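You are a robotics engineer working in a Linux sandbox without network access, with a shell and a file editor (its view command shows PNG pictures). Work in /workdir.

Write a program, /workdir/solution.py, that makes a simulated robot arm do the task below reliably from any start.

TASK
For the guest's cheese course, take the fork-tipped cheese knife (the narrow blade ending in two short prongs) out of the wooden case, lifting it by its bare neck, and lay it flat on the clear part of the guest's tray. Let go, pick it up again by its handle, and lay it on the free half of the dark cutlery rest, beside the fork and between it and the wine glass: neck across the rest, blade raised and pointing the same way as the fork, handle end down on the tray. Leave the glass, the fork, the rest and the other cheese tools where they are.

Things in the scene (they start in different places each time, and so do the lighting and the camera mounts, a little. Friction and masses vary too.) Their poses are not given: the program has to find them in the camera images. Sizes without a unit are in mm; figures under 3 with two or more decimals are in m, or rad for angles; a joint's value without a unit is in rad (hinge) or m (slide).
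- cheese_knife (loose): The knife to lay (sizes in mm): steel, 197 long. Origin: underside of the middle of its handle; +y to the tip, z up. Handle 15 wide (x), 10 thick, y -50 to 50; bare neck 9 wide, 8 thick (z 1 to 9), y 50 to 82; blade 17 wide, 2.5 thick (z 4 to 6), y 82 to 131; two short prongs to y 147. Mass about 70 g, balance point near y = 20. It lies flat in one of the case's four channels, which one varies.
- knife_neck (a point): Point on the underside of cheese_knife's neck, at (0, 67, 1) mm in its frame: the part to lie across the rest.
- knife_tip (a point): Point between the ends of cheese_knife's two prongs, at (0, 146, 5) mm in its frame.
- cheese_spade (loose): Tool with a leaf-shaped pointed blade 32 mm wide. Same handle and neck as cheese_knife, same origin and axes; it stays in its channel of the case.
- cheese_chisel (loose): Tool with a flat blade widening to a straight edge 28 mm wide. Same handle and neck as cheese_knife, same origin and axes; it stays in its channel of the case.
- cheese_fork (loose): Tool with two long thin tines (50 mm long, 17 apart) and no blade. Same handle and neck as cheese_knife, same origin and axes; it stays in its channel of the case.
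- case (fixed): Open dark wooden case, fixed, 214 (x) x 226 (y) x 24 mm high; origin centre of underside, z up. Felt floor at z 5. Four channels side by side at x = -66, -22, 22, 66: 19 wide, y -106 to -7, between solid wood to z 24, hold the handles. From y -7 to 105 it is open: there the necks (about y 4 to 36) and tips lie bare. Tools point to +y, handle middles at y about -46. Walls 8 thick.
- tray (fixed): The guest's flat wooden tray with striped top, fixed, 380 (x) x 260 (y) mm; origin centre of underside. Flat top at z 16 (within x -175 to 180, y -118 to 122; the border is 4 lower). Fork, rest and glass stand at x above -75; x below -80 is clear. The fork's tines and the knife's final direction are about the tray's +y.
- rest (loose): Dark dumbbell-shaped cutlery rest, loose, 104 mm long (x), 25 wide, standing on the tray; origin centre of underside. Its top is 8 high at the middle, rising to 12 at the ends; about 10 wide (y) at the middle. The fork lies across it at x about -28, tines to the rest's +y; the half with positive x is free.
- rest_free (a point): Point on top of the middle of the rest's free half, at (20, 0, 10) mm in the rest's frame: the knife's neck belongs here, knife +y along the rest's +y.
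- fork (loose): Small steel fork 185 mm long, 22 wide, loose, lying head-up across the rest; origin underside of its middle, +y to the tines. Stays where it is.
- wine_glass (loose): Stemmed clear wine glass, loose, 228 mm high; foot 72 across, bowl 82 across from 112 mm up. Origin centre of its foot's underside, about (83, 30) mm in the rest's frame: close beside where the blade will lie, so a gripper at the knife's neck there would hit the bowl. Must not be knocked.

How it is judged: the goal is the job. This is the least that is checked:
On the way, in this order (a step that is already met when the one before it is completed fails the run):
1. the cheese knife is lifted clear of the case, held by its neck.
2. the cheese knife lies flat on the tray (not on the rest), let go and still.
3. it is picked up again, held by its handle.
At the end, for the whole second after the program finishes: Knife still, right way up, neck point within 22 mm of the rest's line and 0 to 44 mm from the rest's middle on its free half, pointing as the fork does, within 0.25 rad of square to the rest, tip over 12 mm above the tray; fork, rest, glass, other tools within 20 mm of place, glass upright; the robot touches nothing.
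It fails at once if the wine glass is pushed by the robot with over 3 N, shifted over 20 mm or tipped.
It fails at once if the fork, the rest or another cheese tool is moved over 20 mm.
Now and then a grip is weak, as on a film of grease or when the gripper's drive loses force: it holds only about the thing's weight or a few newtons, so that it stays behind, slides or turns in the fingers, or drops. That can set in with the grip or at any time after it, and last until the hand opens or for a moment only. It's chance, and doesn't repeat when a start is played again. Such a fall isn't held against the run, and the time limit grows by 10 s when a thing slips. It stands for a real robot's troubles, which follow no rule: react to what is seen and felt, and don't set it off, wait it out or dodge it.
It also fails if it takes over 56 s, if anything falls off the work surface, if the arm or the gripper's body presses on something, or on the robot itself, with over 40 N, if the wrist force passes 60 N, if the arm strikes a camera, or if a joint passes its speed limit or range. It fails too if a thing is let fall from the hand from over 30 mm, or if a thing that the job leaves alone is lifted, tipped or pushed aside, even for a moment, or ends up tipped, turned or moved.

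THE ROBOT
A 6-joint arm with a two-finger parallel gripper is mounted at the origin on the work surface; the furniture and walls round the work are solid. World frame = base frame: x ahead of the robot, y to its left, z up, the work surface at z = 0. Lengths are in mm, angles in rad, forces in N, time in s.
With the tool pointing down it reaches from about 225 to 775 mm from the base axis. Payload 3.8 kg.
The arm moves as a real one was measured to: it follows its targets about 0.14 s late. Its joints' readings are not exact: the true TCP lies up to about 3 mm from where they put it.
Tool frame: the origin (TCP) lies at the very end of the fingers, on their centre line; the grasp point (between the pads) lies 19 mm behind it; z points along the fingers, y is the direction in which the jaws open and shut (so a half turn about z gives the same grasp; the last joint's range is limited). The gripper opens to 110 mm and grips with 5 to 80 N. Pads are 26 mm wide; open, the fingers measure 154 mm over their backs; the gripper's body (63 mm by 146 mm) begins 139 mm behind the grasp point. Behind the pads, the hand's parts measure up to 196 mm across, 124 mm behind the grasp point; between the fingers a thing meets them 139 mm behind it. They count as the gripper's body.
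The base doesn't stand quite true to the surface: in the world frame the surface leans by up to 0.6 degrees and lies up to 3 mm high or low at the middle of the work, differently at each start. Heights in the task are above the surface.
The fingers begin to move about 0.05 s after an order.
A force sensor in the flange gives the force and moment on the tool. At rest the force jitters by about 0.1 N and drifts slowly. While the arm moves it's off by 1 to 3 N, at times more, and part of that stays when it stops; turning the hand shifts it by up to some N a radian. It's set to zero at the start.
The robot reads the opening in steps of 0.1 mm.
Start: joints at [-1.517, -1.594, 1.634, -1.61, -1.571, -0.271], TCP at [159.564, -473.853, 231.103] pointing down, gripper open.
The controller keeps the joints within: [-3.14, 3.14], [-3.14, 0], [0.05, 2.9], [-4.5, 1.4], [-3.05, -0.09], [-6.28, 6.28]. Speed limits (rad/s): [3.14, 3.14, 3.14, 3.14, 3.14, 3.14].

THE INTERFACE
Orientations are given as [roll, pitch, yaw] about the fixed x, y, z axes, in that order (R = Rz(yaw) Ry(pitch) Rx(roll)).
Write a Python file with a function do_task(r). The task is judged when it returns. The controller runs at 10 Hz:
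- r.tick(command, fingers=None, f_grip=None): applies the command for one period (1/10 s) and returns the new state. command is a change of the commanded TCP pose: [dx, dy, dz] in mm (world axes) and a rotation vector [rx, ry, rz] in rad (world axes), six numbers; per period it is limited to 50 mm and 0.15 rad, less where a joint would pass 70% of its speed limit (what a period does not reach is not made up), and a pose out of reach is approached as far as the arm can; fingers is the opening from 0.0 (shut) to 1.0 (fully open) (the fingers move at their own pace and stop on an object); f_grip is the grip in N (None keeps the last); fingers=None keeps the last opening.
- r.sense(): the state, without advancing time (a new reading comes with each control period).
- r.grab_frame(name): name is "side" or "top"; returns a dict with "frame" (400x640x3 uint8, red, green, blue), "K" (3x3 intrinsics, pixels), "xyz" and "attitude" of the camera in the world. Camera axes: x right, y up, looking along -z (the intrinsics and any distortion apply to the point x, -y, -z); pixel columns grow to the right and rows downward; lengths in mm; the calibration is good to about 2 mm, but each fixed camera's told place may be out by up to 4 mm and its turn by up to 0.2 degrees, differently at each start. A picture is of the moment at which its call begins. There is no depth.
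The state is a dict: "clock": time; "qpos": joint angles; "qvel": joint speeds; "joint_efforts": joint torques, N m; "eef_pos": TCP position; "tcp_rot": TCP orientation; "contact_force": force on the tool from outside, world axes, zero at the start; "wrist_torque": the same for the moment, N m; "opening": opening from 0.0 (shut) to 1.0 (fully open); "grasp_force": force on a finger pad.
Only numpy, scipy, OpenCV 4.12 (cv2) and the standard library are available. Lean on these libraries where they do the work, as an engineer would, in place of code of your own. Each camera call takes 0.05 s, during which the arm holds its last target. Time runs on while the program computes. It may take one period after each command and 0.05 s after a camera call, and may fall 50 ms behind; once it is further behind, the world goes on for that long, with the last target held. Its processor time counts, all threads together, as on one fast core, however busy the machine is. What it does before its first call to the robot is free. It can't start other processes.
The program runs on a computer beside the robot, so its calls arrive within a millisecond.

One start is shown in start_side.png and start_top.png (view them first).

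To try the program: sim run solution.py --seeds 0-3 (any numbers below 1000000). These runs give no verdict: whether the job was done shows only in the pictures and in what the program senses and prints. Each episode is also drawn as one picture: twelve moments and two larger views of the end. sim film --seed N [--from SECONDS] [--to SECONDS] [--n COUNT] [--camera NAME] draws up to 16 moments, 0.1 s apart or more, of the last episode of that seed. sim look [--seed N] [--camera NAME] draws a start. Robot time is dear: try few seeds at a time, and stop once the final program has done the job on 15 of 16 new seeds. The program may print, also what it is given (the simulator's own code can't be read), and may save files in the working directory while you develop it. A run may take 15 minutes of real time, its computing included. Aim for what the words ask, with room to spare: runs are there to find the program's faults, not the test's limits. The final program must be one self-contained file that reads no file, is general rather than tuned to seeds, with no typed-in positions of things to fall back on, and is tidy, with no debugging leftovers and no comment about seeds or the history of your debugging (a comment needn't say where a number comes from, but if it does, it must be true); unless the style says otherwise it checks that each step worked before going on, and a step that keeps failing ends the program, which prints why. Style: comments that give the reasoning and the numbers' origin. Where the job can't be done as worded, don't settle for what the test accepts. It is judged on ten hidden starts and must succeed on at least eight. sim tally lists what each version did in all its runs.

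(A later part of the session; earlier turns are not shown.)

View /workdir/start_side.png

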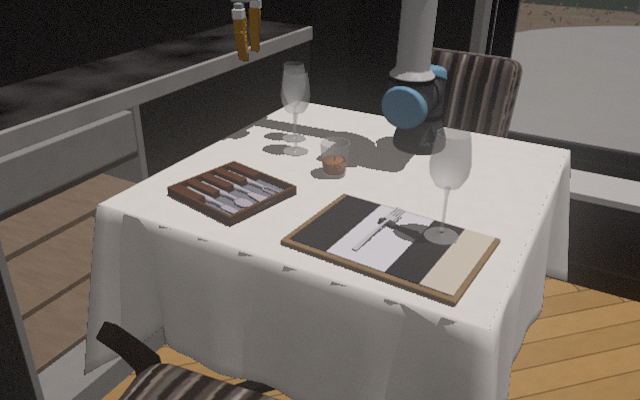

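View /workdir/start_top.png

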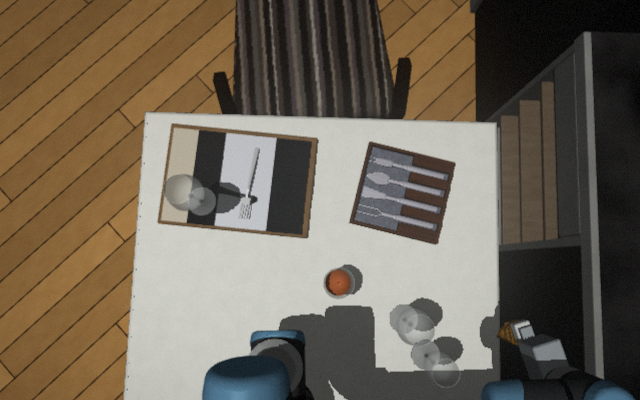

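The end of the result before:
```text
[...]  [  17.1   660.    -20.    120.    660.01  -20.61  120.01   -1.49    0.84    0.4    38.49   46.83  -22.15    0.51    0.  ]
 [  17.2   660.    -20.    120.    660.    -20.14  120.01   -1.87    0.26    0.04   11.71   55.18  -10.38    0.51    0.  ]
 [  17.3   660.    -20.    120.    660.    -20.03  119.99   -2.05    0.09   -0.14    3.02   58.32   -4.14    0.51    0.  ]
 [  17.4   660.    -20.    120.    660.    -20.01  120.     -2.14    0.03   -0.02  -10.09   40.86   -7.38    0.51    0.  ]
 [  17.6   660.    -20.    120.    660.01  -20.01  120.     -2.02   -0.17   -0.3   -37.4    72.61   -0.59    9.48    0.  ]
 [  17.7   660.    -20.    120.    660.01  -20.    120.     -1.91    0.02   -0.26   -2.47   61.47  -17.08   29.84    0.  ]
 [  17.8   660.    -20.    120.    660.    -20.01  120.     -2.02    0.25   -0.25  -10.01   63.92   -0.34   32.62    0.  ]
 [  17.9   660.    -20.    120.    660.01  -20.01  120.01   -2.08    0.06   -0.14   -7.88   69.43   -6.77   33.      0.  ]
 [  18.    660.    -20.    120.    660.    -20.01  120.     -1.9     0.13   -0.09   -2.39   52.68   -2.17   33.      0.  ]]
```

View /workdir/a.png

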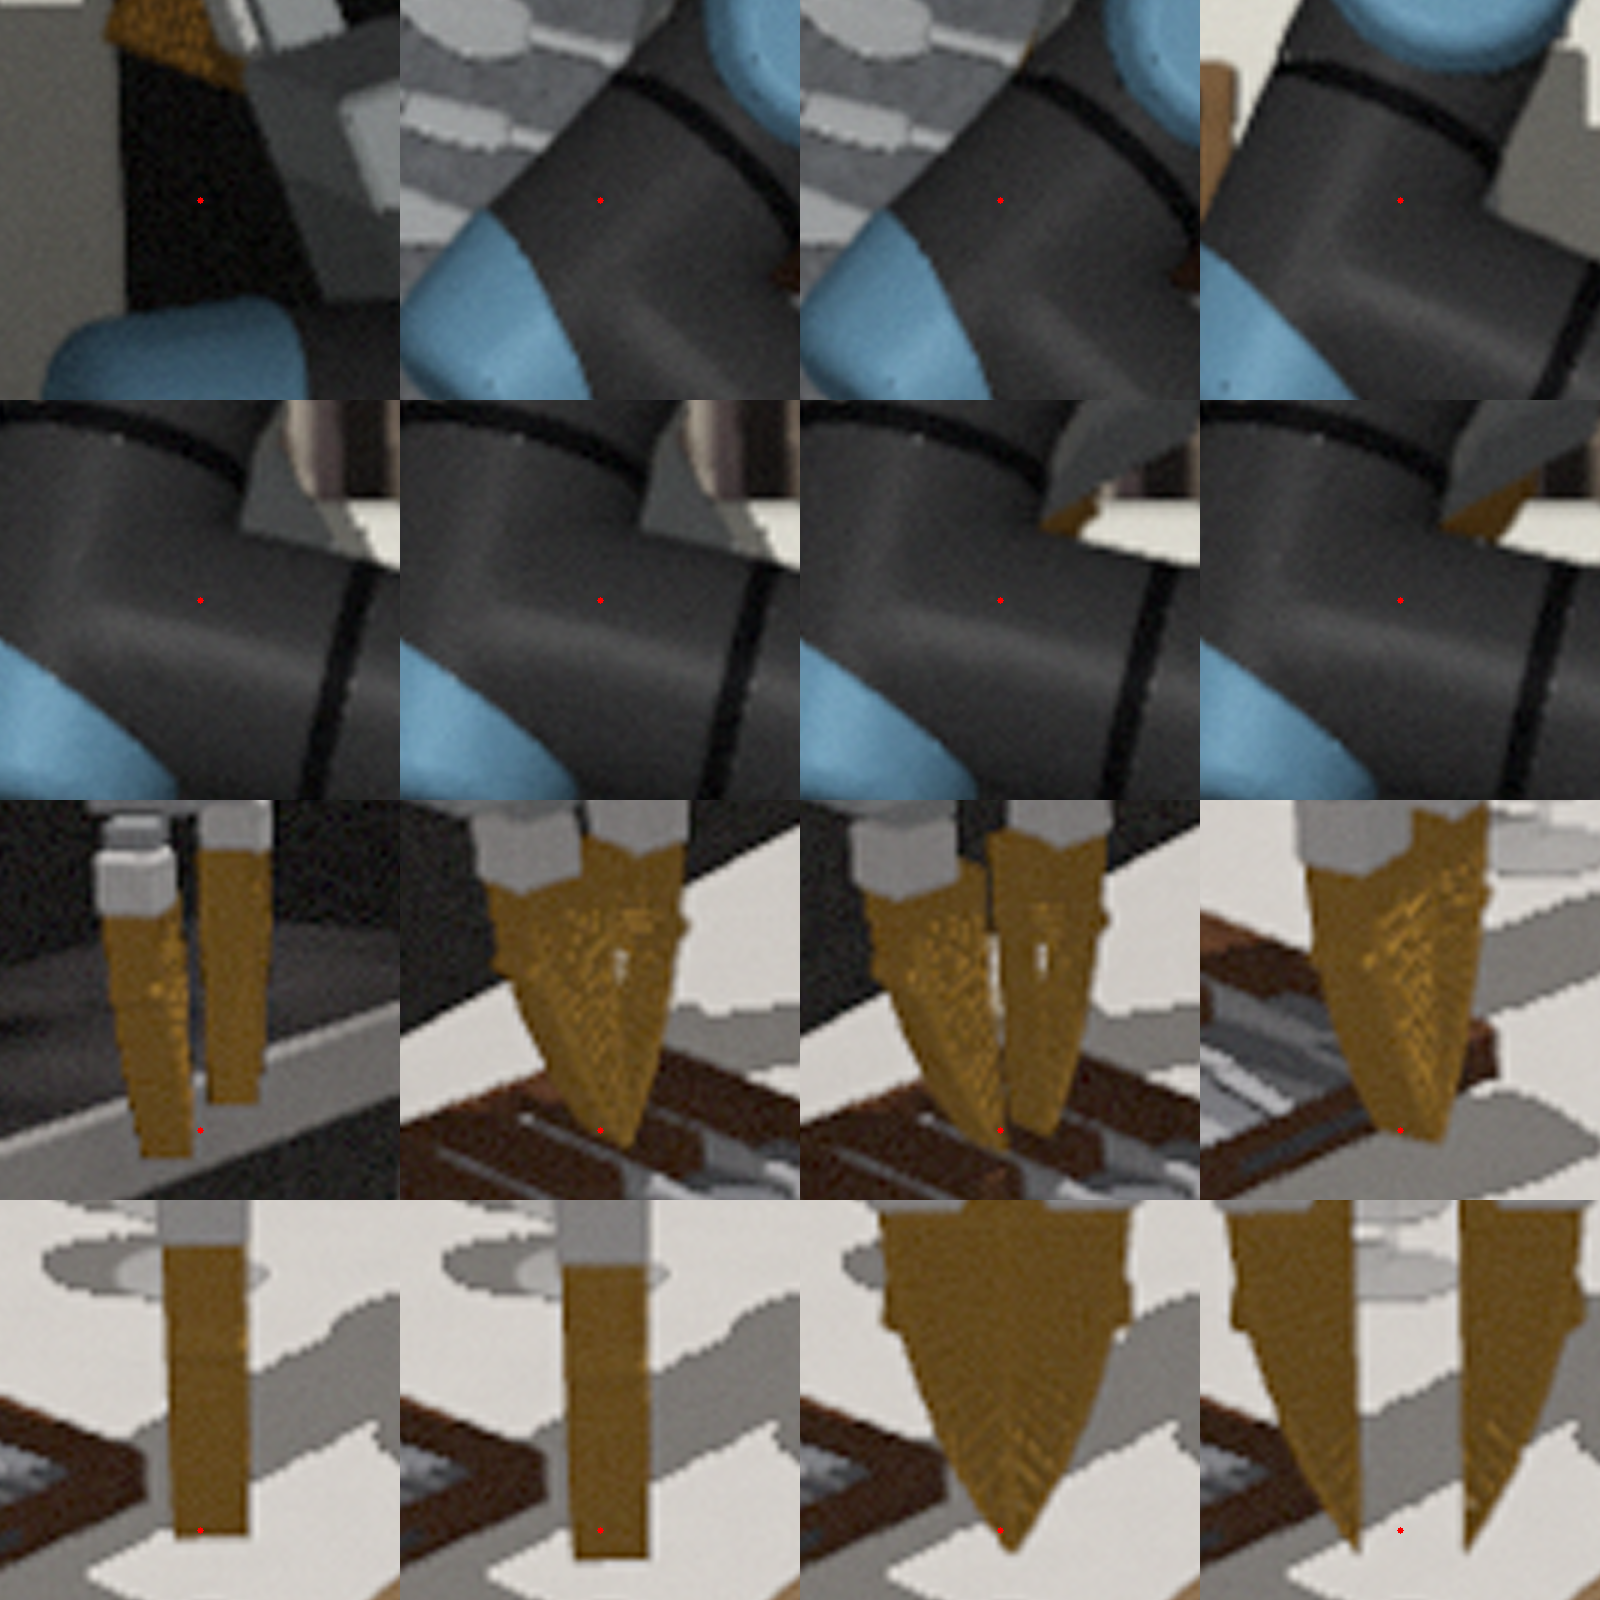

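```bash
cd /workdir; cat > per.py <<'E'
import cv2
import numpy as np
from scipy.optimize import linear_sum_assignment
from scipy.spatial.transform import Rotation

cv2.setNumThreads(1)


class Failure(Exception):
    """A step could not be done; the text says why."""


def rect(x0, x1, y0, y1):
    return np.array([(x0, y0), (x1, y0), (x1, y1), (x0, y1)], float)


def mirrored(*half):
    return np.array(list(half) + [(-x, y) for x, y in half[::-1]], float)


def frame(x=0.0, y=0.0, z=0.0, yaw=0.0, pitch=0.0):
    """Pose matrix; a positive pitch raises the +y end."""
    pose = np.eye(4)
    pose[:3, :3] = Rotation.from_euler("xz", [pitch, yaw]).as_matrix()
    pose[:3, 3] = x, y, z
    return pose


def apply(pose, points):
    return np.asarray(points, float) @ pose[:3, :3].T + pose[:3, 3]


def relative(base, pose):
    return np.linalg.solve(base, pose)


def yaw_of(pose):
    return np.arctan2(pose[1, 0], pose[0, 0])


HANDLE, NECK = rect(-7.5, 7.5, -50, 50), rect(-4.5, 4.5, 50, 82)
KNIFE_HEAD = [rect(-8.5, 8.5, 82, 131), rect(-7.5, -4.5, 131, 147), rect(4.5, 7.5, 131, 147)]
OTHER_HEADS = [
    [mirrored((6, 82), (14, 93), (16, 105), (11, 125), (0, 143))],
    [mirrored((7, 82), (14, 143))],
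    [rect(-10, -7, 95, 145), rect(7, 10, 95, 145), mirrored((2, 82), (10, 95), (7, 95), (0, 86))],
]
CHANNELS = (-66, -22, 22, 66)
CASE_TOP, CASE_FLOOR, DIVIDER_END, TRAY_TOP = 24, 5, -7, 16
CASE_WOOD = [rect(-107, 107, 105, 113), rect(-107, 107, -113, -106), rect(-107, -99, -113, 113),
             rect(99, 107, -113, 113), rect(-107, -75.5, -113, -7), rect(75.5, 107, -113, -7)]
CASE_WOOD += [rect(x - 12.5, x + 12.5, -113, -7) for x in (-44, 0, 44)]
WHITE_STRIPE = (-85, 46)
REST_SKEW = -0.10


class Sketch:
    """A drawing of a flat window (x0, x1, y0, y1) of some thing's frame, `step` mm to a pixel."""

    def __init__(self, window, step, layers, ground=0.0):
        self.corner, self.step = np.array(window[::2], float), step
        self.size = np.round((np.array(window[1::2]) - self.corner) / step).astype(int) + 1
        fine = 4
        image = np.full((*(self.size[::-1] * fine), np.size(ground)), ground, np.float32)
        for outlines, colour in layers:
            for outline in outlines:
                points = ((outline - self.corner) / step + 0.5) * fine - 0.5
                cv2.fillPoly(image, [np.round(points * 16).astype(np.int32)], colour, shift=4)
        self.image = cv2.resize(image, tuple(self.size), interpolation=cv2.INTER_AREA)


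class View:
    """The mean of a few pictures from one camera, with its geometry."""

    def __init__(self, shots):
        self.rgb = np.mean([shot["frame"] for shot in shots], axis=0, dtype=np.float32)
        self.grey = cv2.cvtColor(self.rgb, cv2.COLOR_RGB2GRAY)
        self.eye = np.array(shots[0]["xyz"])
        turn = np.diag([1, -1, -1]) @ Rotation.from_euler("xyz", shots[0]["attitude"]).as_matrix().T
        self.matrix = shots[0]["K"] @ np.c_[turn, -turn @ self.eye]

    def project(self, points):
        image = points @ self.matrix[:, :3].T + self.matrix[:, 3]
        return image[..., :2] / image[..., 2:]

    def rectify(self, image, pose, sketch, margin=0):
        """The image as it lies on the xy plane of `pose`, over the sketch's window plus `margin` pixels."""
        x0, y0 = sketch.corner - margin * sketch.step
        grid = np.array([[sketch.step, 0, x0], [0, sketch.step, y0], [0, 0, 0], [0, 0, 1]])
        return cv2.warpPerspective(image, self.matrix @ pose @ grid, tuple(sketch.size + 2 * margin),
                                   flags=cv2.INTER_LINEAR | cv2.WARP_INVERSE_MAP, borderMode=cv2.BORDER_REPLICATE)

    def match(self, image, sketch, guess, reach, turns=(0.0,), mask=None):
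        """Best (pose, correlation) of the sketch within `reach` mm of `guess`, turned by one of `turns`."""
        margin = int(np.ceil(reach / sketch.step))
        best = guess, -np.inf
        for turn in turns:
            pose = guess @ frame(yaw=turn)
            scores = cv2.matchTemplate(self.rectify(image, pose, sketch, margin), sketch.image,
                                       cv2.TM_CCOEFF_NORMED, mask=mask)
            _, score, _, (col, row) = cv2.minMaxLoc(scores)
            if score > best[1]:
                shift = np.array([peak(scores[row], col), peak(scores[:, col], row)]) - margin
                best = pose @ frame(*(shift * sketch.step)), score
        return best


def peak(values, index):
    """Place of a maximum between samples, by a parabola through its neighbours."""
    if not 0 < index < len(values) - 1:
        return float(index)
    before, at, after = values[index - 1:index + 2]
    return index + 0.5 * (before - after) / min(before - 2 * at + after, -1e-9)


def fan(half_angle, step):
    count = round(half_angle / step)
    return np.arange(-count, count + 1) * step


CLOTH, FELT, DARK_WOOD, LIGHT_WOOD = (195, 195, 190), (115, 115, 120), (70, 38, 25), (125, 90, 55)
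BLACK, WHITE, BEIGE = (25, 25, 25), (190, 190, 195), (180, 170, 145)


def search_table(view, window, layers, height):
    """Find a large thing anywhere under the top camera, at any turn."""
    axis = view.matrix[2, :3]
    middle = view.eye + axis * (height - view.eye[2]) / axis[2]
    pose, _ = view.match(cv2.GaussianBlur(view.rgb, (0, 0), 1.5), Sketch(window, 8, layers, CLOTH),
                         frame(*middle), 520, fan(np.pi, 0.13))
    return view.match(view.rgb, Sketch(window, 2, layers, CLOTH), pose, 12, fan(0.09, 0.015))


def find_tray(view):
    layers = [([rect(-190, 190, -130, 130)], LIGHT_WOOD), ([rect(-175, 180, -118, 122)], BLACK),
              ([rect(*WHITE_STRIPE, -118, 122)], WHITE), ([rect(116, 180, -118, 122)], BEIGE)]
    pose, score = search_table(view, (-208, 208, -144, 144), layers, TRAY_TOP)
    if score < 0.6:
        raise Failure(f"the tray is not to be seen (match {score:.2f})")
    print('tray',score)
    return pose @ frame(z=-TRAY_TOP)


def find_case(view):
    window = (-128, 128, -136, 136)
    pose, score = search_table(view, window, [([rect(-107, 107, -113, 113)], FELT), (CASE_WOOD, DARK_WOOD)], CASE_TOP)
    if score < 0.6:
        raise Failure(f"the case is not to be seen (match {score:.2f})")
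    eye = apply(np.linalg.inv(pose), view.eye)
    depth = CASE_TOP - CASE_FLOOR
    walls = [cv2.convexHull(np.float32(np.r_[top, top + (eye[:2] - top) * depth / (eye[2] + depth)]))[:, 0]
             for top in CASE_WOOD]
    wood = np.float32(view.rgb[..., 0] - view.rgb[..., 2])
    pose, s2 = view.match(wood, Sketch(window, 1, [(walls, 1.0)]), pose, 6, fan(0.025, 0.005))
    print('case',score,s2)
    return pose @ frame(z=-CASE_TOP)


def find_knife_in_case(view, case):
    window = (-20, 20, 52, 143)
    heads = [Sketch(window, 1, [([NECK] + head, 1.0)]) for head in [KNIFE_HEAD] + OTHER_HEADS]
    slots = [case @ frame(x, -46, CASE_FLOOR + 6) for x in CHANNELS]
    scores = np.array([[view.match(view.grey, head, slot, 5)[1] for slot in slots] for head in heads])
    channel = linear_sum_assignment(scores, maximize=True)[1][0]
    print(scores.round(2),channel)
    pose, score = view.match(view.grey, Sketch((-14, 14, 44, 142), 0.5, [([HANDLE, NECK] + KNIFE_HEAD, 1.0)]),
                             slots[channel] @ frame(z=1), 6)
    return pose @ frame(z=-7), score


def disc(x, y, radius):
    angles = np.linspace(0, 2 * np.pi, 24, endpoint=False)
    return np.c_[x + radius * np.cos(angles), y + radius * np.sin(angles)]


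def find_rest(view, tray):
    outline = [disc(-43, 0, 9), disc(43, 0, 9), mirrored((43, -8.5), (0, -5))[:2].tolist()]
    bar = np.array([(-43, -8), (0, -5), (43, -8), (43, 8), (0, 5), (-43, 8)])
    skew = Rotation.from_euler("z", REST_SKEW).as_matrix()[:2, :2].T
    dark = [shape @ skew for shape in (disc(-43, 0, 9), disc(43, 0, 9), bar)]
    fork = [rect(-31, -25, -20, 4), rect(-39, -17, 4, 20)]
    sketch = Sketch((-62, 34, -20, 20), 1, [(dark, 0.0), (fork, 1.0)], 1.0)
    image = np.log(view.grey + 10)
    middle = tray @ frame(0, 0, TRAY_TOP + 6)
    pose, score = view.match(image, sketch, middle, 70, fan(0.4, 0.05))
    pose, score = view.match(image, sketch, pose, 4, fan(0.05, 0.01))
    return pose @ frame(z=-6), score
E
cat > t1.py <<'E'
from per import *
import pickle,time,glob,sys
np.set_printoptions(precision=2,suppress=True)
A=[];B=[]
def draw(v,base,win,step,items):
    sk=Sketch(win,step,[]);im=np.clip(v.rectify(v.rgb,base,sk)*1.2,0,255).astype(np.uint8)
    H=np.linalg.inv(v.matrix@base@np.array([[step,0,win[0]],[0,step,win[2]],[0,0,0],[0,0,1]]))
    for pose,outs,col in items:
        for o in outs:
            uv=v.project(apply(pose,np.c_[o,np.zeros(len(o))]))
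            p=cv2.perspectiveTransform(uv[None],H)[0]
            cv2.polylines(im,[np.round(p*16).astype(np.int32)],True,col,1,cv2.LINE_AA,4)
    return im[::-1,:,::-1]
for i in range(8):
    d=pickle.load(open(f'd/s{i}.pkl','rb'));t=time.process_time()
    v=View(d['top'][:3]);tray=find_tray(v);case=find_case(v);t1=time.process_time()-t
    k,s=find_knife_in_case(v,case);rest,s2=find_rest(v,tray)
    print(i,t1,time.process_time()-t,relative(case,k)[:3,3],s,'rest',relative(tray,rest)[:3,3],yaw_of(relative(tray,rest)),s2)
    A.append(draw(v,case@frame(z=12),(-120,120,-125,125),.5,[(case@frame(z=24),CASE_WOOD,(0,255,0)),(k@frame(z=7),[HANDLE,NECK]+KNIFE_HEAD,(255,0,0))]))
    B.append(draw(v,rest@frame(z=6),(-80,140,-130,100),.5,[(rest,[disc(83,30,36),rect(-34,-22,-120,65)],(255,0,0)),(rest@frame(z=8),[disc(20,0,2),disc(-43,4.3,9),disc(43,-4.3,9)],(0,255,0))]))
cv2.imwrite('a.png',np.vstack([np.hstack(A[i:i+4]) for i in (0,4)]))
cv2.imwrite('b.png',np.vstack([np.hstack(B[i:i+4]) for i in (0,4)]))
E
python3 t1.py
```

View /workdir/a.png

View /workdir/b.png

```text
tray 0.9266740083694458
case 0.9357895255088806 0.8437281847000122
[[0.55 0.76 0.9  0.71]
 [0.48 0.69 0.72 0.95]
 [0.59 0.94 0.78 0.78]
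 [0.87 0.45 0.39 0.41]] 2
0 0.5104156180000001 0.5382242500000001 [ 22.34 -43.7    5.  ] 0.875399112701416 rest [ 6.49 39.63 16.  ] 0.060000000000000005 0.8089328408241272
tray 0.9275047779083252
case 0.9278466701507568 0.690205454826355
[[0.86 0.75 0.68 0.44]
 [0.71 0.68 0.93 0.39]
 [0.73 0.93 0.77 0.5 ]
 [0.29 0.42 0.35 0.83]] 0
1 0.5163876459999999 0.5436802170000001 [-66.57 -44.96   5.  ] 0.8322502970695496 rest [-7.02 21.71 16.  ] 0.10999999999999996 0.9336016178131104
tray 0.8655327558517456
case 0.9146760702133179 0.8233462572097778
[[0.5  0.86 0.68 0.75]
 [0.47 0.7  0.9  0.71]
 [0.52 0.76 0.78 0.93]
 [0.8  0.33 0.39 0.42]] 1
2 0.5055632939999999 0.5323424649999997 [-22.95 -46.14   5.  ] 0.8478264212608337 rest [-9.53 32.73 16.  ] -0.06999999999999999 0.7965183854103088
tray 0.9342659711837769
case 0.9400173425674438 0.8777269721031189
[[0.67 0.33 0.84 0.73]
 [0.91 0.32 0.68 0.65]
 [0.73 0.39 0.73 0.91]
 [0.28 0.65 0.29 0.36]] 2
3 0.49640165299999994 0.5229902640000001 [ 21.54 -42.07   5.  ] 0.8091851472854614 rest [-9.47 34.34 16.  ] 0.05999999999999999 0.9217880368232727
tray 0.9351193308830261
case 0.9120811820030212 0.9326819181442261
[[0.68 0.84 0.72 0.32]
 [0.92 0.69 0.64 0.32]
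 [0.75 0.74 0.89 0.35]
 [0.33 0.3  0.34 0.73]] 1
4 0.5009785280000001 0.5282673189999998 [-21.25 -45.76   5.  ] 0.8197264075279236 rest [-7.77 38.39 16.  ] -0.029999999999999995 0.9359869360923767
tray 0.9402238130569458
case 0.8962008357048035 0.9164807200431824
[[0.75 0.68 0.41 0.83]
 [0.71 0.92 0.38 0.67]
 [0.91 0.73 0.4  0.7 ]
 [0.39 0.32 0.67 0.32]] 3
5 0.508116088 0.5363875009999997 [ 65.6  -47.85   5.  ] 0.7983289361000061 rest [-16.28  36.71  16.  ] -0.07999999999999999 0.9299304485321045
tray 0.938910186290741
case 0.8873387575149536 0.9115685224533081
[[0.42 0.86 0.74 0.67]
 [0.35 0.69 0.67 0.92]
 [0.42 0.72 0.92 0.73]
 [0.74 0.35 0.41 0.36]] 1
6 0.49188049799999956 0.5186332379999996 [-21.34 -44.66   5.  ] 0.8368898630142212 rest [-20.57  36.23  16.  ] 0.02 0.926860511302948
tray 0.9442763328552246
case 0.9327647686004639 0.9139410257339478
[[0.84 0.38 0.66 0.68]
 [0.69 0.28 0.91 0.64]
 [0.74 0.37 0.72 0.88]
 [0.3  0.66 0.33 0.36]] 0
7 0.4803728429999996 0.506533933 [-66.59 -45.36   5.  ] 0.8014734983444214 rest [-9.4 37.8 16. ] 0.02 0.9245517253875732
```

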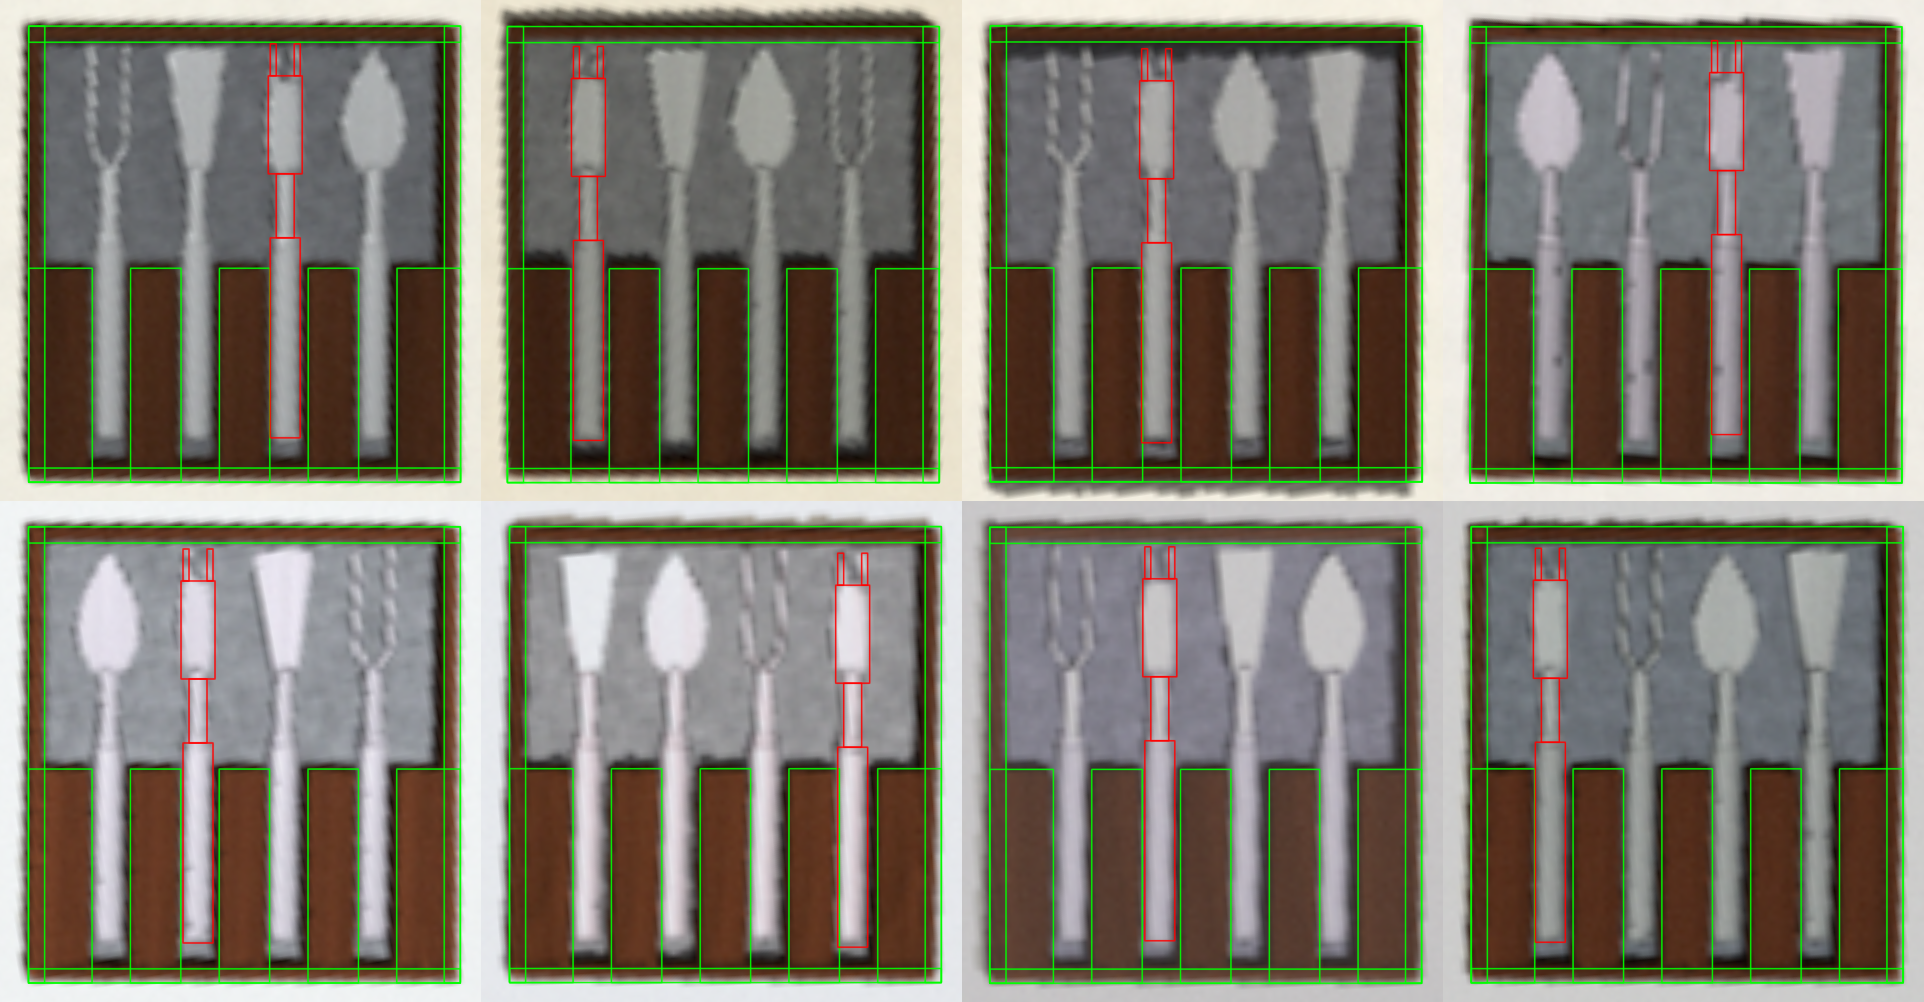

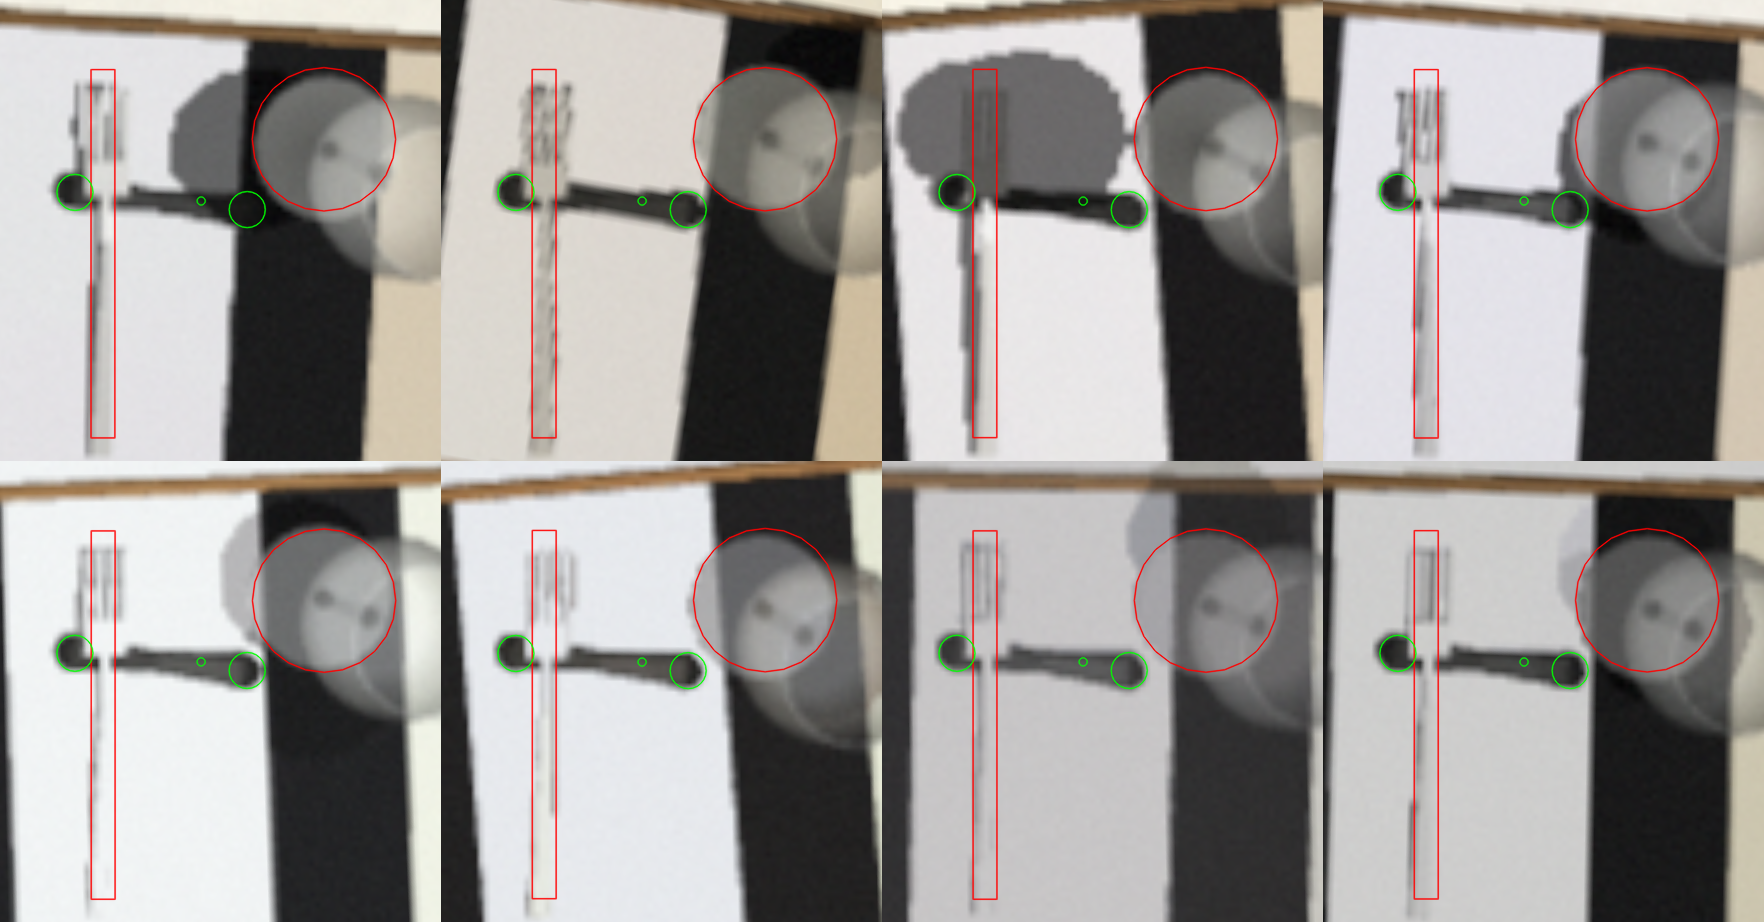

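```bash
cd /workdir; python3 - <<'E'
s=open('per.py').read()
s=s.replace("""    wood = np.float32(view.rgb[..., 0] - view.rgb[..., 2])
    pose, s2 = view.match(wood, Sketch(window, 1, [(walls, 1.0)]), pose, 6, fan(0.025, 0.005))
""","""    sketch = Sketch(window, 1, [(walls, 1.0)])
    around = view.rectify(view.rgb, pose, sketch)
    cloth = np.median(np.r_[around[0], around[-1]], axis=0)
    redness = (view.rgb / cloth) @ np.float32([1, -0.5, -0.5])
    pose, s2 = view.match(redness, sketch, pose, 6, fan(0.025, 0.005))
""")
s=s.replace("    outline = [disc(-43, 0, 9), disc(43, 0, 9), mirrored((43, -8.5), (0, -5))[:2].tolist()]\n","")
open('per.py','w').write(s)
E
python3 t1.py | grep -E "case|rest"
cat > mot.py <<'E'


DOWN = np.array([[0, 1, 0, 0], [1, 0, 0, 0], [0, 0, -1, 0], [0, 0, 0, 1]], float)
UP = np.array([0.0, 0.0, 1.0])


def shifted(pose, offset):
    moved = pose.copy()
    moved[:3, 3] += offset
    return moved


class Arm:
    def __init__(self, robot):
        self.robot = robot
        self.state = robot.sense()
        self.target = self.pose

    @property
    def pose(self):
        tool = frame(*self.state["eef_pos"])
        tool[:3, :3] = Rotation.from_euler("xyz", self.state["tcp_rot"]).as_matrix()
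        return tool @ DOWN

    @property
    def gap(self):
        return self.state["opening"] * 110

    @property
    def force(self):
        return np.array(self.state["contact_force"])

    def step(self, target, gap=None, grip=None):
        turn = Rotation.from_matrix(target[:3, :3] @ self.target[:3, :3].T).as_rotvec()
        self.state = self.robot.tick(np.r_[target[:3, 3] - self.target[:3, 3], turn],
                                     None if gap is None else gap / 110, grip)
        self.target = target

    def wait(self, ticks, gap=None, grip=None):
        forces = []
        for _ in range(ticks):
            self.step(self.target, gap, grip)
            forces.append(self.force)
        return np.mean(forces, axis=0)

    def move(self, goal, speed=300, gap=None):
        start = self.target
        shift = goal[:3, 3] - start[:3, 3]
        turn = Rotation.from_matrix(goal[:3, :3] @ start[:3, :3].T).as_rotvec()
        length = np.linalg.norm(shift)
        ticks = int(np.ceil(10 * max(1.5 * length / speed, np.sqrt(6 * length / 1200), 1.5 * np.linalg.norm(turn) / 1.2, 0.1)))
        for u in np.arange(1, ticks + 1) / ticks:
            u = u * u * (3 - 2 * u)
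            pose = shifted(start, u * shift)
            pose[:3, :3] = Rotation.from_rotvec(u * turn).as_matrix() @ start[:3, :3]
            self.step(pose, gap)

    def touch(self, direction, travel, speed=13, threshold=2.5, stiffness=12):
        history = [self.wait(2)] * 4
        for _ in range(int(np.ceil(10 * travel / speed))):
            self.step(shifted(self.target, direction * speed / 10))
            push = -(self.force - np.mean(history[-5:-2], axis=0)) @ direction
            history.append(self.force)
            if push > threshold:
                contact = shifted(self.pose, -direction * push / stiffness)
                self.step(contact)
                return contact
        return None

    def look(self, camera, count=2):
        return View([self.robot.grab_frame(camera) for _ in range(count)])


def do_task(r):
    arm = Arm(r)
    top = arm.look("top", 3); arm.look("side",2)
    tray, case = find_tray(top), find_case(top)
    knife, _ = find_knife_in_case(top, case)
    rest, _ = find_rest(top, tray)
    x, y, _ = relative(case, knife)[:3, 3]
    print('knife', x, y)
    hover = case @ frame(x, -32, 24 + 10)
    arm.move(shifted(arm.target, [40, 0, 60]), gap=40)
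    arm.move(shifted(hover, UP * 230), 400)
    arm.move(hover, 400)
    c = arm.touch(-UP, 22)
    dz = c[2, 3] - 24
    case = shifted(case, UP * dz)
    arm.move(case @ frame(x, -32, 29), gap=30)
    arm.move(case @ frame(x, 18, 29))
    arm.move(case @ frame(x, 18, 18.5))
    c = arm.touch(-case[:3, 1], 26)
    dy = relative(case, c)[1, 3] - 6
    print('dz', dz, 'dy', dy)
    case = case @ frame(y=dy)
    grip = frame(0, 66, 1.2)
    arm.move(case @ frame(x, y + 66, 18))
    arm.move(case @ frame(x, y + 66, 9))
    c = arm.touch(-UP, 8)
    print('floor', relative(case, c)[:3, 3])
    arm.move(shifted(c, UP * 1.2))
    f0 = arm.wait(3)
    arm.wait(5, gap=0, grip=10)
    f1 = arm.wait(2)
    print('gap', arm.gap, (f1 - f0) @ case[:3, :3])
    arm.wait(3, grip=40)
    print('gap', arm.gap, (arm.force - f0) @ case[:3, :3])
    arm.look("side")
    arm.move(shifted(arm.target, UP * 50), 120)
    arm.wait(4)
    arm.look("side")
    tray = shifted(tray, UP * dz)
    spot = tray @ frame(-130, -46, 16)
    arm.move(shifted(spot @ grip, UP * 40))
    arm.wait(3)
    arm.look("side")
    arm.move(shifted(spot @ grip, UP * 9))
    c = arm.touch(-UP, 20)
    laid = c @ np.linalg.inv(grip)
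    print('tray', relative(spot, laid)[:3, 3], arm.gap)
    arm.wait(2)
    arm.wait(4, gap=30)
    arm.move(shifted(arm.target, UP * 50))
    arm.move(shifted(arm.target, [0, -220, 20]), 400)
    arm.wait(2)
    v = arm.look("top")
    seen, s = v.match(v.grey, Sketch((-20, 20, -60, 155), 1, [([HANDLE, NECK] + KNIFE_HEAD, 1.0)]), tray @ frame(-130, -46, 16 + 8 - dz), 15, fan(.1, .01))
    seen = seen @ frame(z=-8)
    print('seen', relative(seen, laid)[:3, 3], yaw_of(relative(seen, laid)), s)
    bias = laid[:3, 3] - seen[:3, 3]
    grip = frame(0, 10, 1.2)
    arm.move(shifted(laid @ grip, UP * 40), 400, gap=40)
    arm.move(shifted(laid @ grip, UP * 4))
    c = arm.touch(-UP, 12)
    print('tray2', relative(laid, c)[:3, 3])
    bias[2] = c[2, 3] - 16
    arm.move(shifted(c, UP * 1.2))
    arm.wait(5, gap=0, grip=10); arm.wait(3, grip=40)
    print('gap', arm.gap)
    goal = shifted(rest, bias) @ frame(21, -2, 10, pitch=0.077) @ frame(0, -67, -1)
    arm.move(shifted(arm.target, UP * 35), 150)
    arm.wait(3); arm.look("side")
    arm.move(shifted(goal @ grip, UP * 30), 250)
    arm.wait(3); arm.look("side")
    arm.move(shifted(goal @ grip, UP * 7))
    c = arm.touch(-UP, 16)
    print('rest', relative(goal @ grip, c)[:3, 3], arm.gap)
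    arm.wait(2)
    arm.wait(4, gap=27)
    arm.move(shifted(arm.target, UP * 50))
    arm.move(shifted(arm.target, [0, -250, 20]), 400)
    arm.wait(2)
    arm.look("top"); arm.look("side")
E
cat > rec.py <<'E'


import pickle as _pk, hashlib as _h, traceback as _tb
_task = do_task
class _Rec:
    def __init__(s, r): s.r=r; s.log=[]; s.shots=[]
    def sense(s): return s.r.sense()
    def tick(s, c, fingers=None, f_grip=None):
        st=s.r.tick(c,fingers,f_grip); s.log.append(st); return st
    def grab_frame(s,n):
        st=s.r.sense(); f=s.r.grab_frame(n); s.shots.append((n,st,f)); return f
def do_task(r):
    np.set_printoptions(precision=2,suppress=True)
    R=_Rec(r)
    try: _task(R)
    except Exception: print(_tb.format_exc())
    n='%d'%(abs(R.shots[0][2]['xyz'][0])*100)
    _pk.dump((R.log,R.shots),open('/workdir/d/r%s.pkl'%n,'wb')); print('rec',n)
E
cat per.py mot.py rec.py > dev.py; sim run dev.py --seeds 0-3
```

```text
case 0.9357895255088806 0.9249073266983032
0 0.46473586600000005 0.490962586 [ 22.49 -43.78   5.  ] 0.8762485384941101 rest [ 6.49 39.63 16.  ] 0.060000000000000005 0.8089328408241272
case 0.9278466701507568 0.9271054863929749
1 0.455846596 0.48179233600000004 [-66.15 -46.2    5.  ] 0.8316089510917664 rest [-7.02 21.71 16.  ] 0.10999999999999996 0.9336016178131104
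case 0.9146760702133179 0.9293535351753235
2 0.47926833199999996 0.5056209629999999 [-22.7  -45.98   5.  ] 0.8468233346939087 rest [-9.53 32.73 16.  ] -0.06999999999999999 0.7965183854103088
case 0.9400173425674438 0.9238194227218628
3 0.4880012429999998 0.5142292729999998 [ 21.55 -42.24   5.  ] 0.8090519309043884 rest [-9.47 34.34 16.  ] 0.05999999999999999 0.9217880368232727
case 0.9120811820030212 0.9277925491333008
4 0.46819331900000005 0.49347727799999985 [-21.68 -45.86   5.  ] 0.8187318444252014 rest [-7.77 38.39 16.  ] -0.029999999999999995 0.9359869360923767
case 0.8962008357048035 0.9088685512542725
5 0.4461459249999997 0.4720871139999998 [ 65.05 -47.39   5.  ] 0.7975693941116333 rest [-16.28  36.71  16.  ] -0.07999999999999999 0.9299304485321045
case 0.8873387575149536 0.9282270669937134
6 0.4478812870000004 0.47371141699999963 [-21.41 -44.63   5.  ] 0.8374929428100586 rest [-20.57  36.23  16.  ] 0.02 0.926860511302948
case 0.9327647686004639 0.9216331243515015
7 0.44873821699999983 0.47545164799999995 [-66.6  -45.34   5.  ] 0.8014272451400757 rest [-9.4 37.8 16. ] 0.02 0.9245517253875732
seed 0: ran (29.6 s, 0.55 s of it while the program computed)
  peaks (forces smoothed over 0.04 s; joint_speed as a share of its limit): {'wrist_N': 16.42, 'joint_speed': 0.41}
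  printed:
    tray 0.9266740083694458
    case 0.9357895255088806 0.9249073266983032
    [[0.55 0.76 0.9  0.71]
     [0.48 0.69 0.72 0.95]
     [0.58 0.94 0.78 0.78]
     [0.86 0.45 0.39 0.41]] 2
    knife 22.487112045288114 -43.780051231384306
    dz 0.8169341944374899 dy -2.380861069185352
    floor [22.73 22.1   5.54]
    gap 7.459095022624434 [-6.22 -0.04  2.36]
    gap 6.194841628959276 [-8.55  0.27  3.62]
    tray [-0.09 -0.33  1.56] 6.194841628959276
    seen [-2.26  5.4   2.38] -3.829044573734625e-06 0.9256662726402283
    tray2 [-0.04  9.8   0.4 ]
    gap 12.263257918552037
    rest [0.   0.12 1.64] 12.263257918552037
    rec 34913
seed 1: ran (29.78 s, 0.53 s of it while the program computed)
  peaks (forces smoothed over 0.04 s; joint_speed as a share of its limit): {'wrist_N': 19.86, 'joint_speed': 0.25}
  printed:
    tray 0.9275047779083252
    case 0.9278466701507568 0.9271054863929749
    [[0.86 0.75 0.68 0.43]
     [0.71 0.71 0.94 0.4 ]
     [0.73 0.93 0.76 0.49]
     [0.29 0.42 0.35 0.82]] 0
    knife -66.14501571655273 -46.20424985885617
    dz 0.3106806416472381 dy -6.263334939180833
    floor [-66.05  19.65   5.07]
    gap 6.953393665158371 [ 0.08 -0.35 -0.16]
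    gap 6.194841628959276 [ 0.16 -0.27 -0.18]
    tray [-0.07 -0.26 -0.69] 6.194841628959276
    seen [-5.92 -3.53 -0.38] 2.0230012858278544e-05 0.933130145072937
    tray2 [-0.06  9.74 -0.57]
    gap 12.263257918552037
    rest [-0.   -0.02  0.51] 12.263257918552037
    rec 36231
seed 2: ran (29.97 s, 0.53 s of it while the program computed)
  peaks (forces smoothed over 0.04 s; joint_speed as a share of its limit): {'wrist_N': 19.43, 'joint_speed': 0.4}
  printed:
    tray 0.8655327558517456
    case 0.9146760702133179 0.9293535351753235
    [[0.5  0.86 0.68 0.75]
     [0.47 0.7  0.91 0.71]
     [0.52 0.76 0.78 0.92]
     [0.8  0.33 0.39 0.42]] 1
    knife -22.697113513946533 -45.98354673385619
    dz -2.8689535268357176 dy -3.5940418608413154
    floor [-22.48  19.88   5.58]
    gap 7.459095022624434 [-3.1   0.2   0.91]
    gap 6.194841628959276 [-5.8  -0.02  2.54]
    tray [-0.06 -0.16  2.56] 6.194841628959276
    seen [-2.71  2.55 -0.31] 1.6276782692933003e-05 0.9226840138435364
    tray2 [-0.04  9.85  0.11]
    gap 12.263257918552037
    rest [-0.03 -0.3   1.81] 12.263257918552037
    rec 33325
seed 3: ran (29.36 s, 0.51 s of it while the program computed)
  peaks (forces smoothed over 0.04 s; joint_speed as a share of its limit): {'wrist_N': 20.82, 'joint_speed': 0.33}
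  printed:
    tray 0.9342659711837769
    case 0.9400173425674438 0.9238194227218628
    [[0.67 0.33 0.84 0.73]
     [0.91 0.32 0.68 0.65]
     [0.73 0.39 0.73 0.91]
     [0.28 0.65 0.29 0.36]] 2
    knife 21.55040073394776 -42.236107826232875
    dz -3.4680560390519446 dy 1.5964727502203804
    floor [21.69 23.62  5.24]
    gap 6.953393665158371 [ 0.27 -0.14 -0.01]
    gap 6.194841628959276 [ 0.26  0.06 -0.06]
    tray [-0.13 -0.4   0.5 ] 6.194841628959276
    seen [ 1.83  2.11 -2.97] 2.0033528096636343e-05 0.926764965057373
    tray2 [-0.07  9.74  0.9 ]
    gap 12.263257918552037
    rest [-0.05 -0.17  1.3 ] 12.263257918552037
    rec 33757
seed 0 drawn, picture: /workdir/pics/film_13_0.png
seed 1 drawn, picture: /workdir/pics/film_13_1.png
seed 2 drawn, picture: /workdir/pics/film_13_2.png
seed 3 drawn, picture: /workdir/pics/film_13_3.png
4 run
```

View /workdir/pics/film_13_0.png

```bash
cd /workdir; cat > v4.py <<'E'
from per import *
import pickle,sys
rows=[]
for n in sys.argv[1:]:
    L,S=pickle.load(open(f'd/r{n}.pkl','rb'));o=[];last=None
    for name,st,f in S[5:]:
        if (name,st['clock'])==last: continue
        last=(name,st['clock']);v=View([f])
        uv=v.project(st['eef_pos']);k=2.4
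        if name=='top' or st is S[-1][1]: uv=v.project(np.array([540,80,16.]))
        o.append(cv2.warpAffine(f['frame'],np.array([[k,0,150-k*uv[0]],[0,k,150-k*uv[1]]]),(300,300),flags=cv2.INTER_CUBIC))
    print(len(o))
    rows.append(np.hstack([o[i] for i in (0,1,2,4,5,6,7) if i<len(o)]))
cv2.imwrite('a.png',np.vstack(rows)[...,::-1])
E
python3 v4.py 34913 36231 33325 33757
```

View /workdir/a.png

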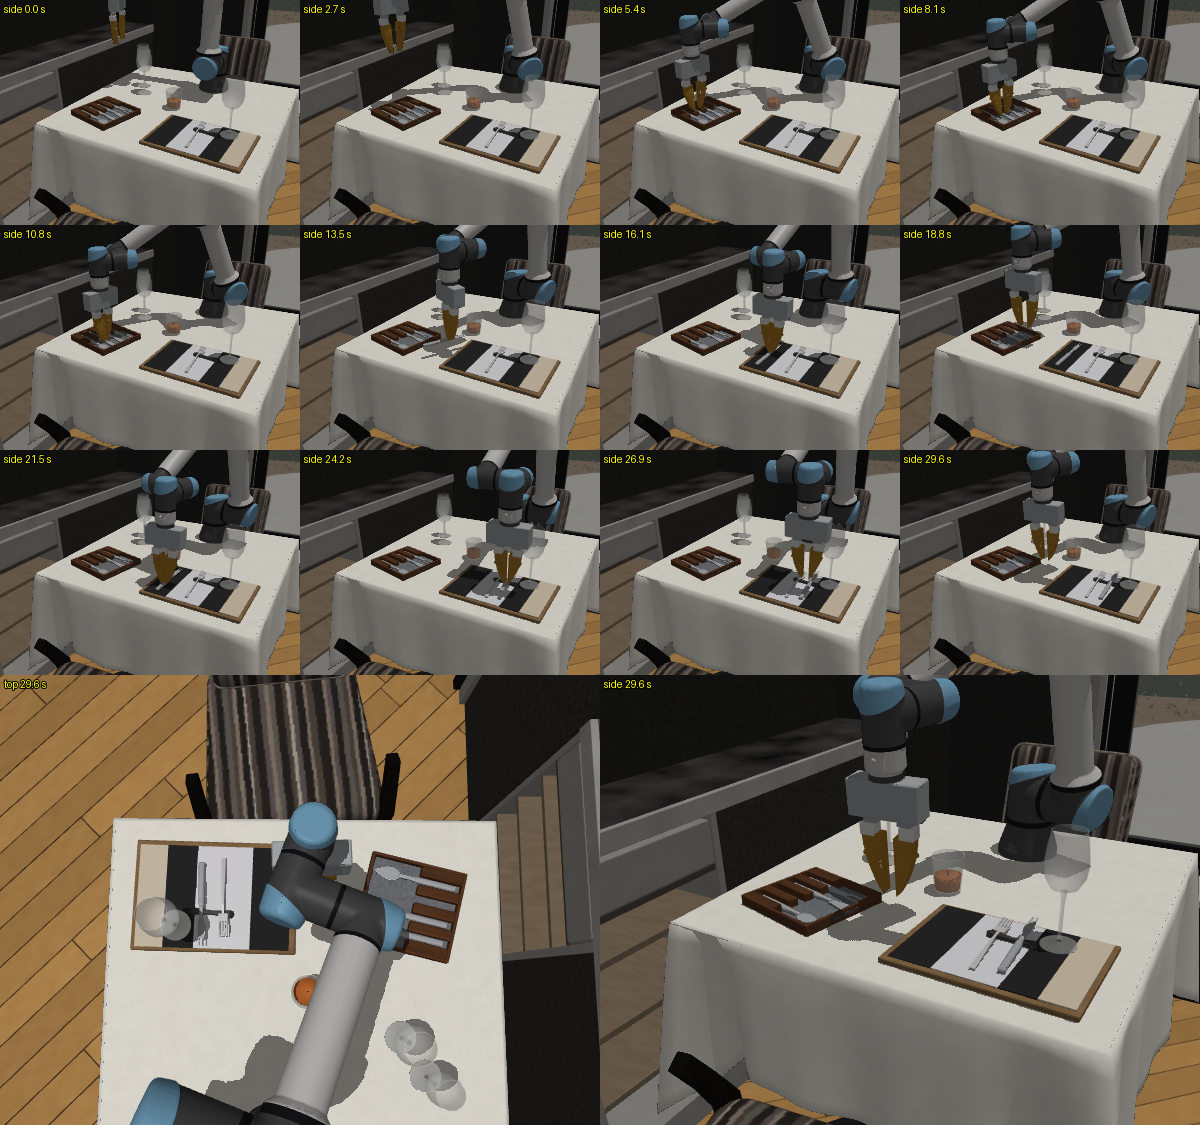

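```text
16
16
16
16
```

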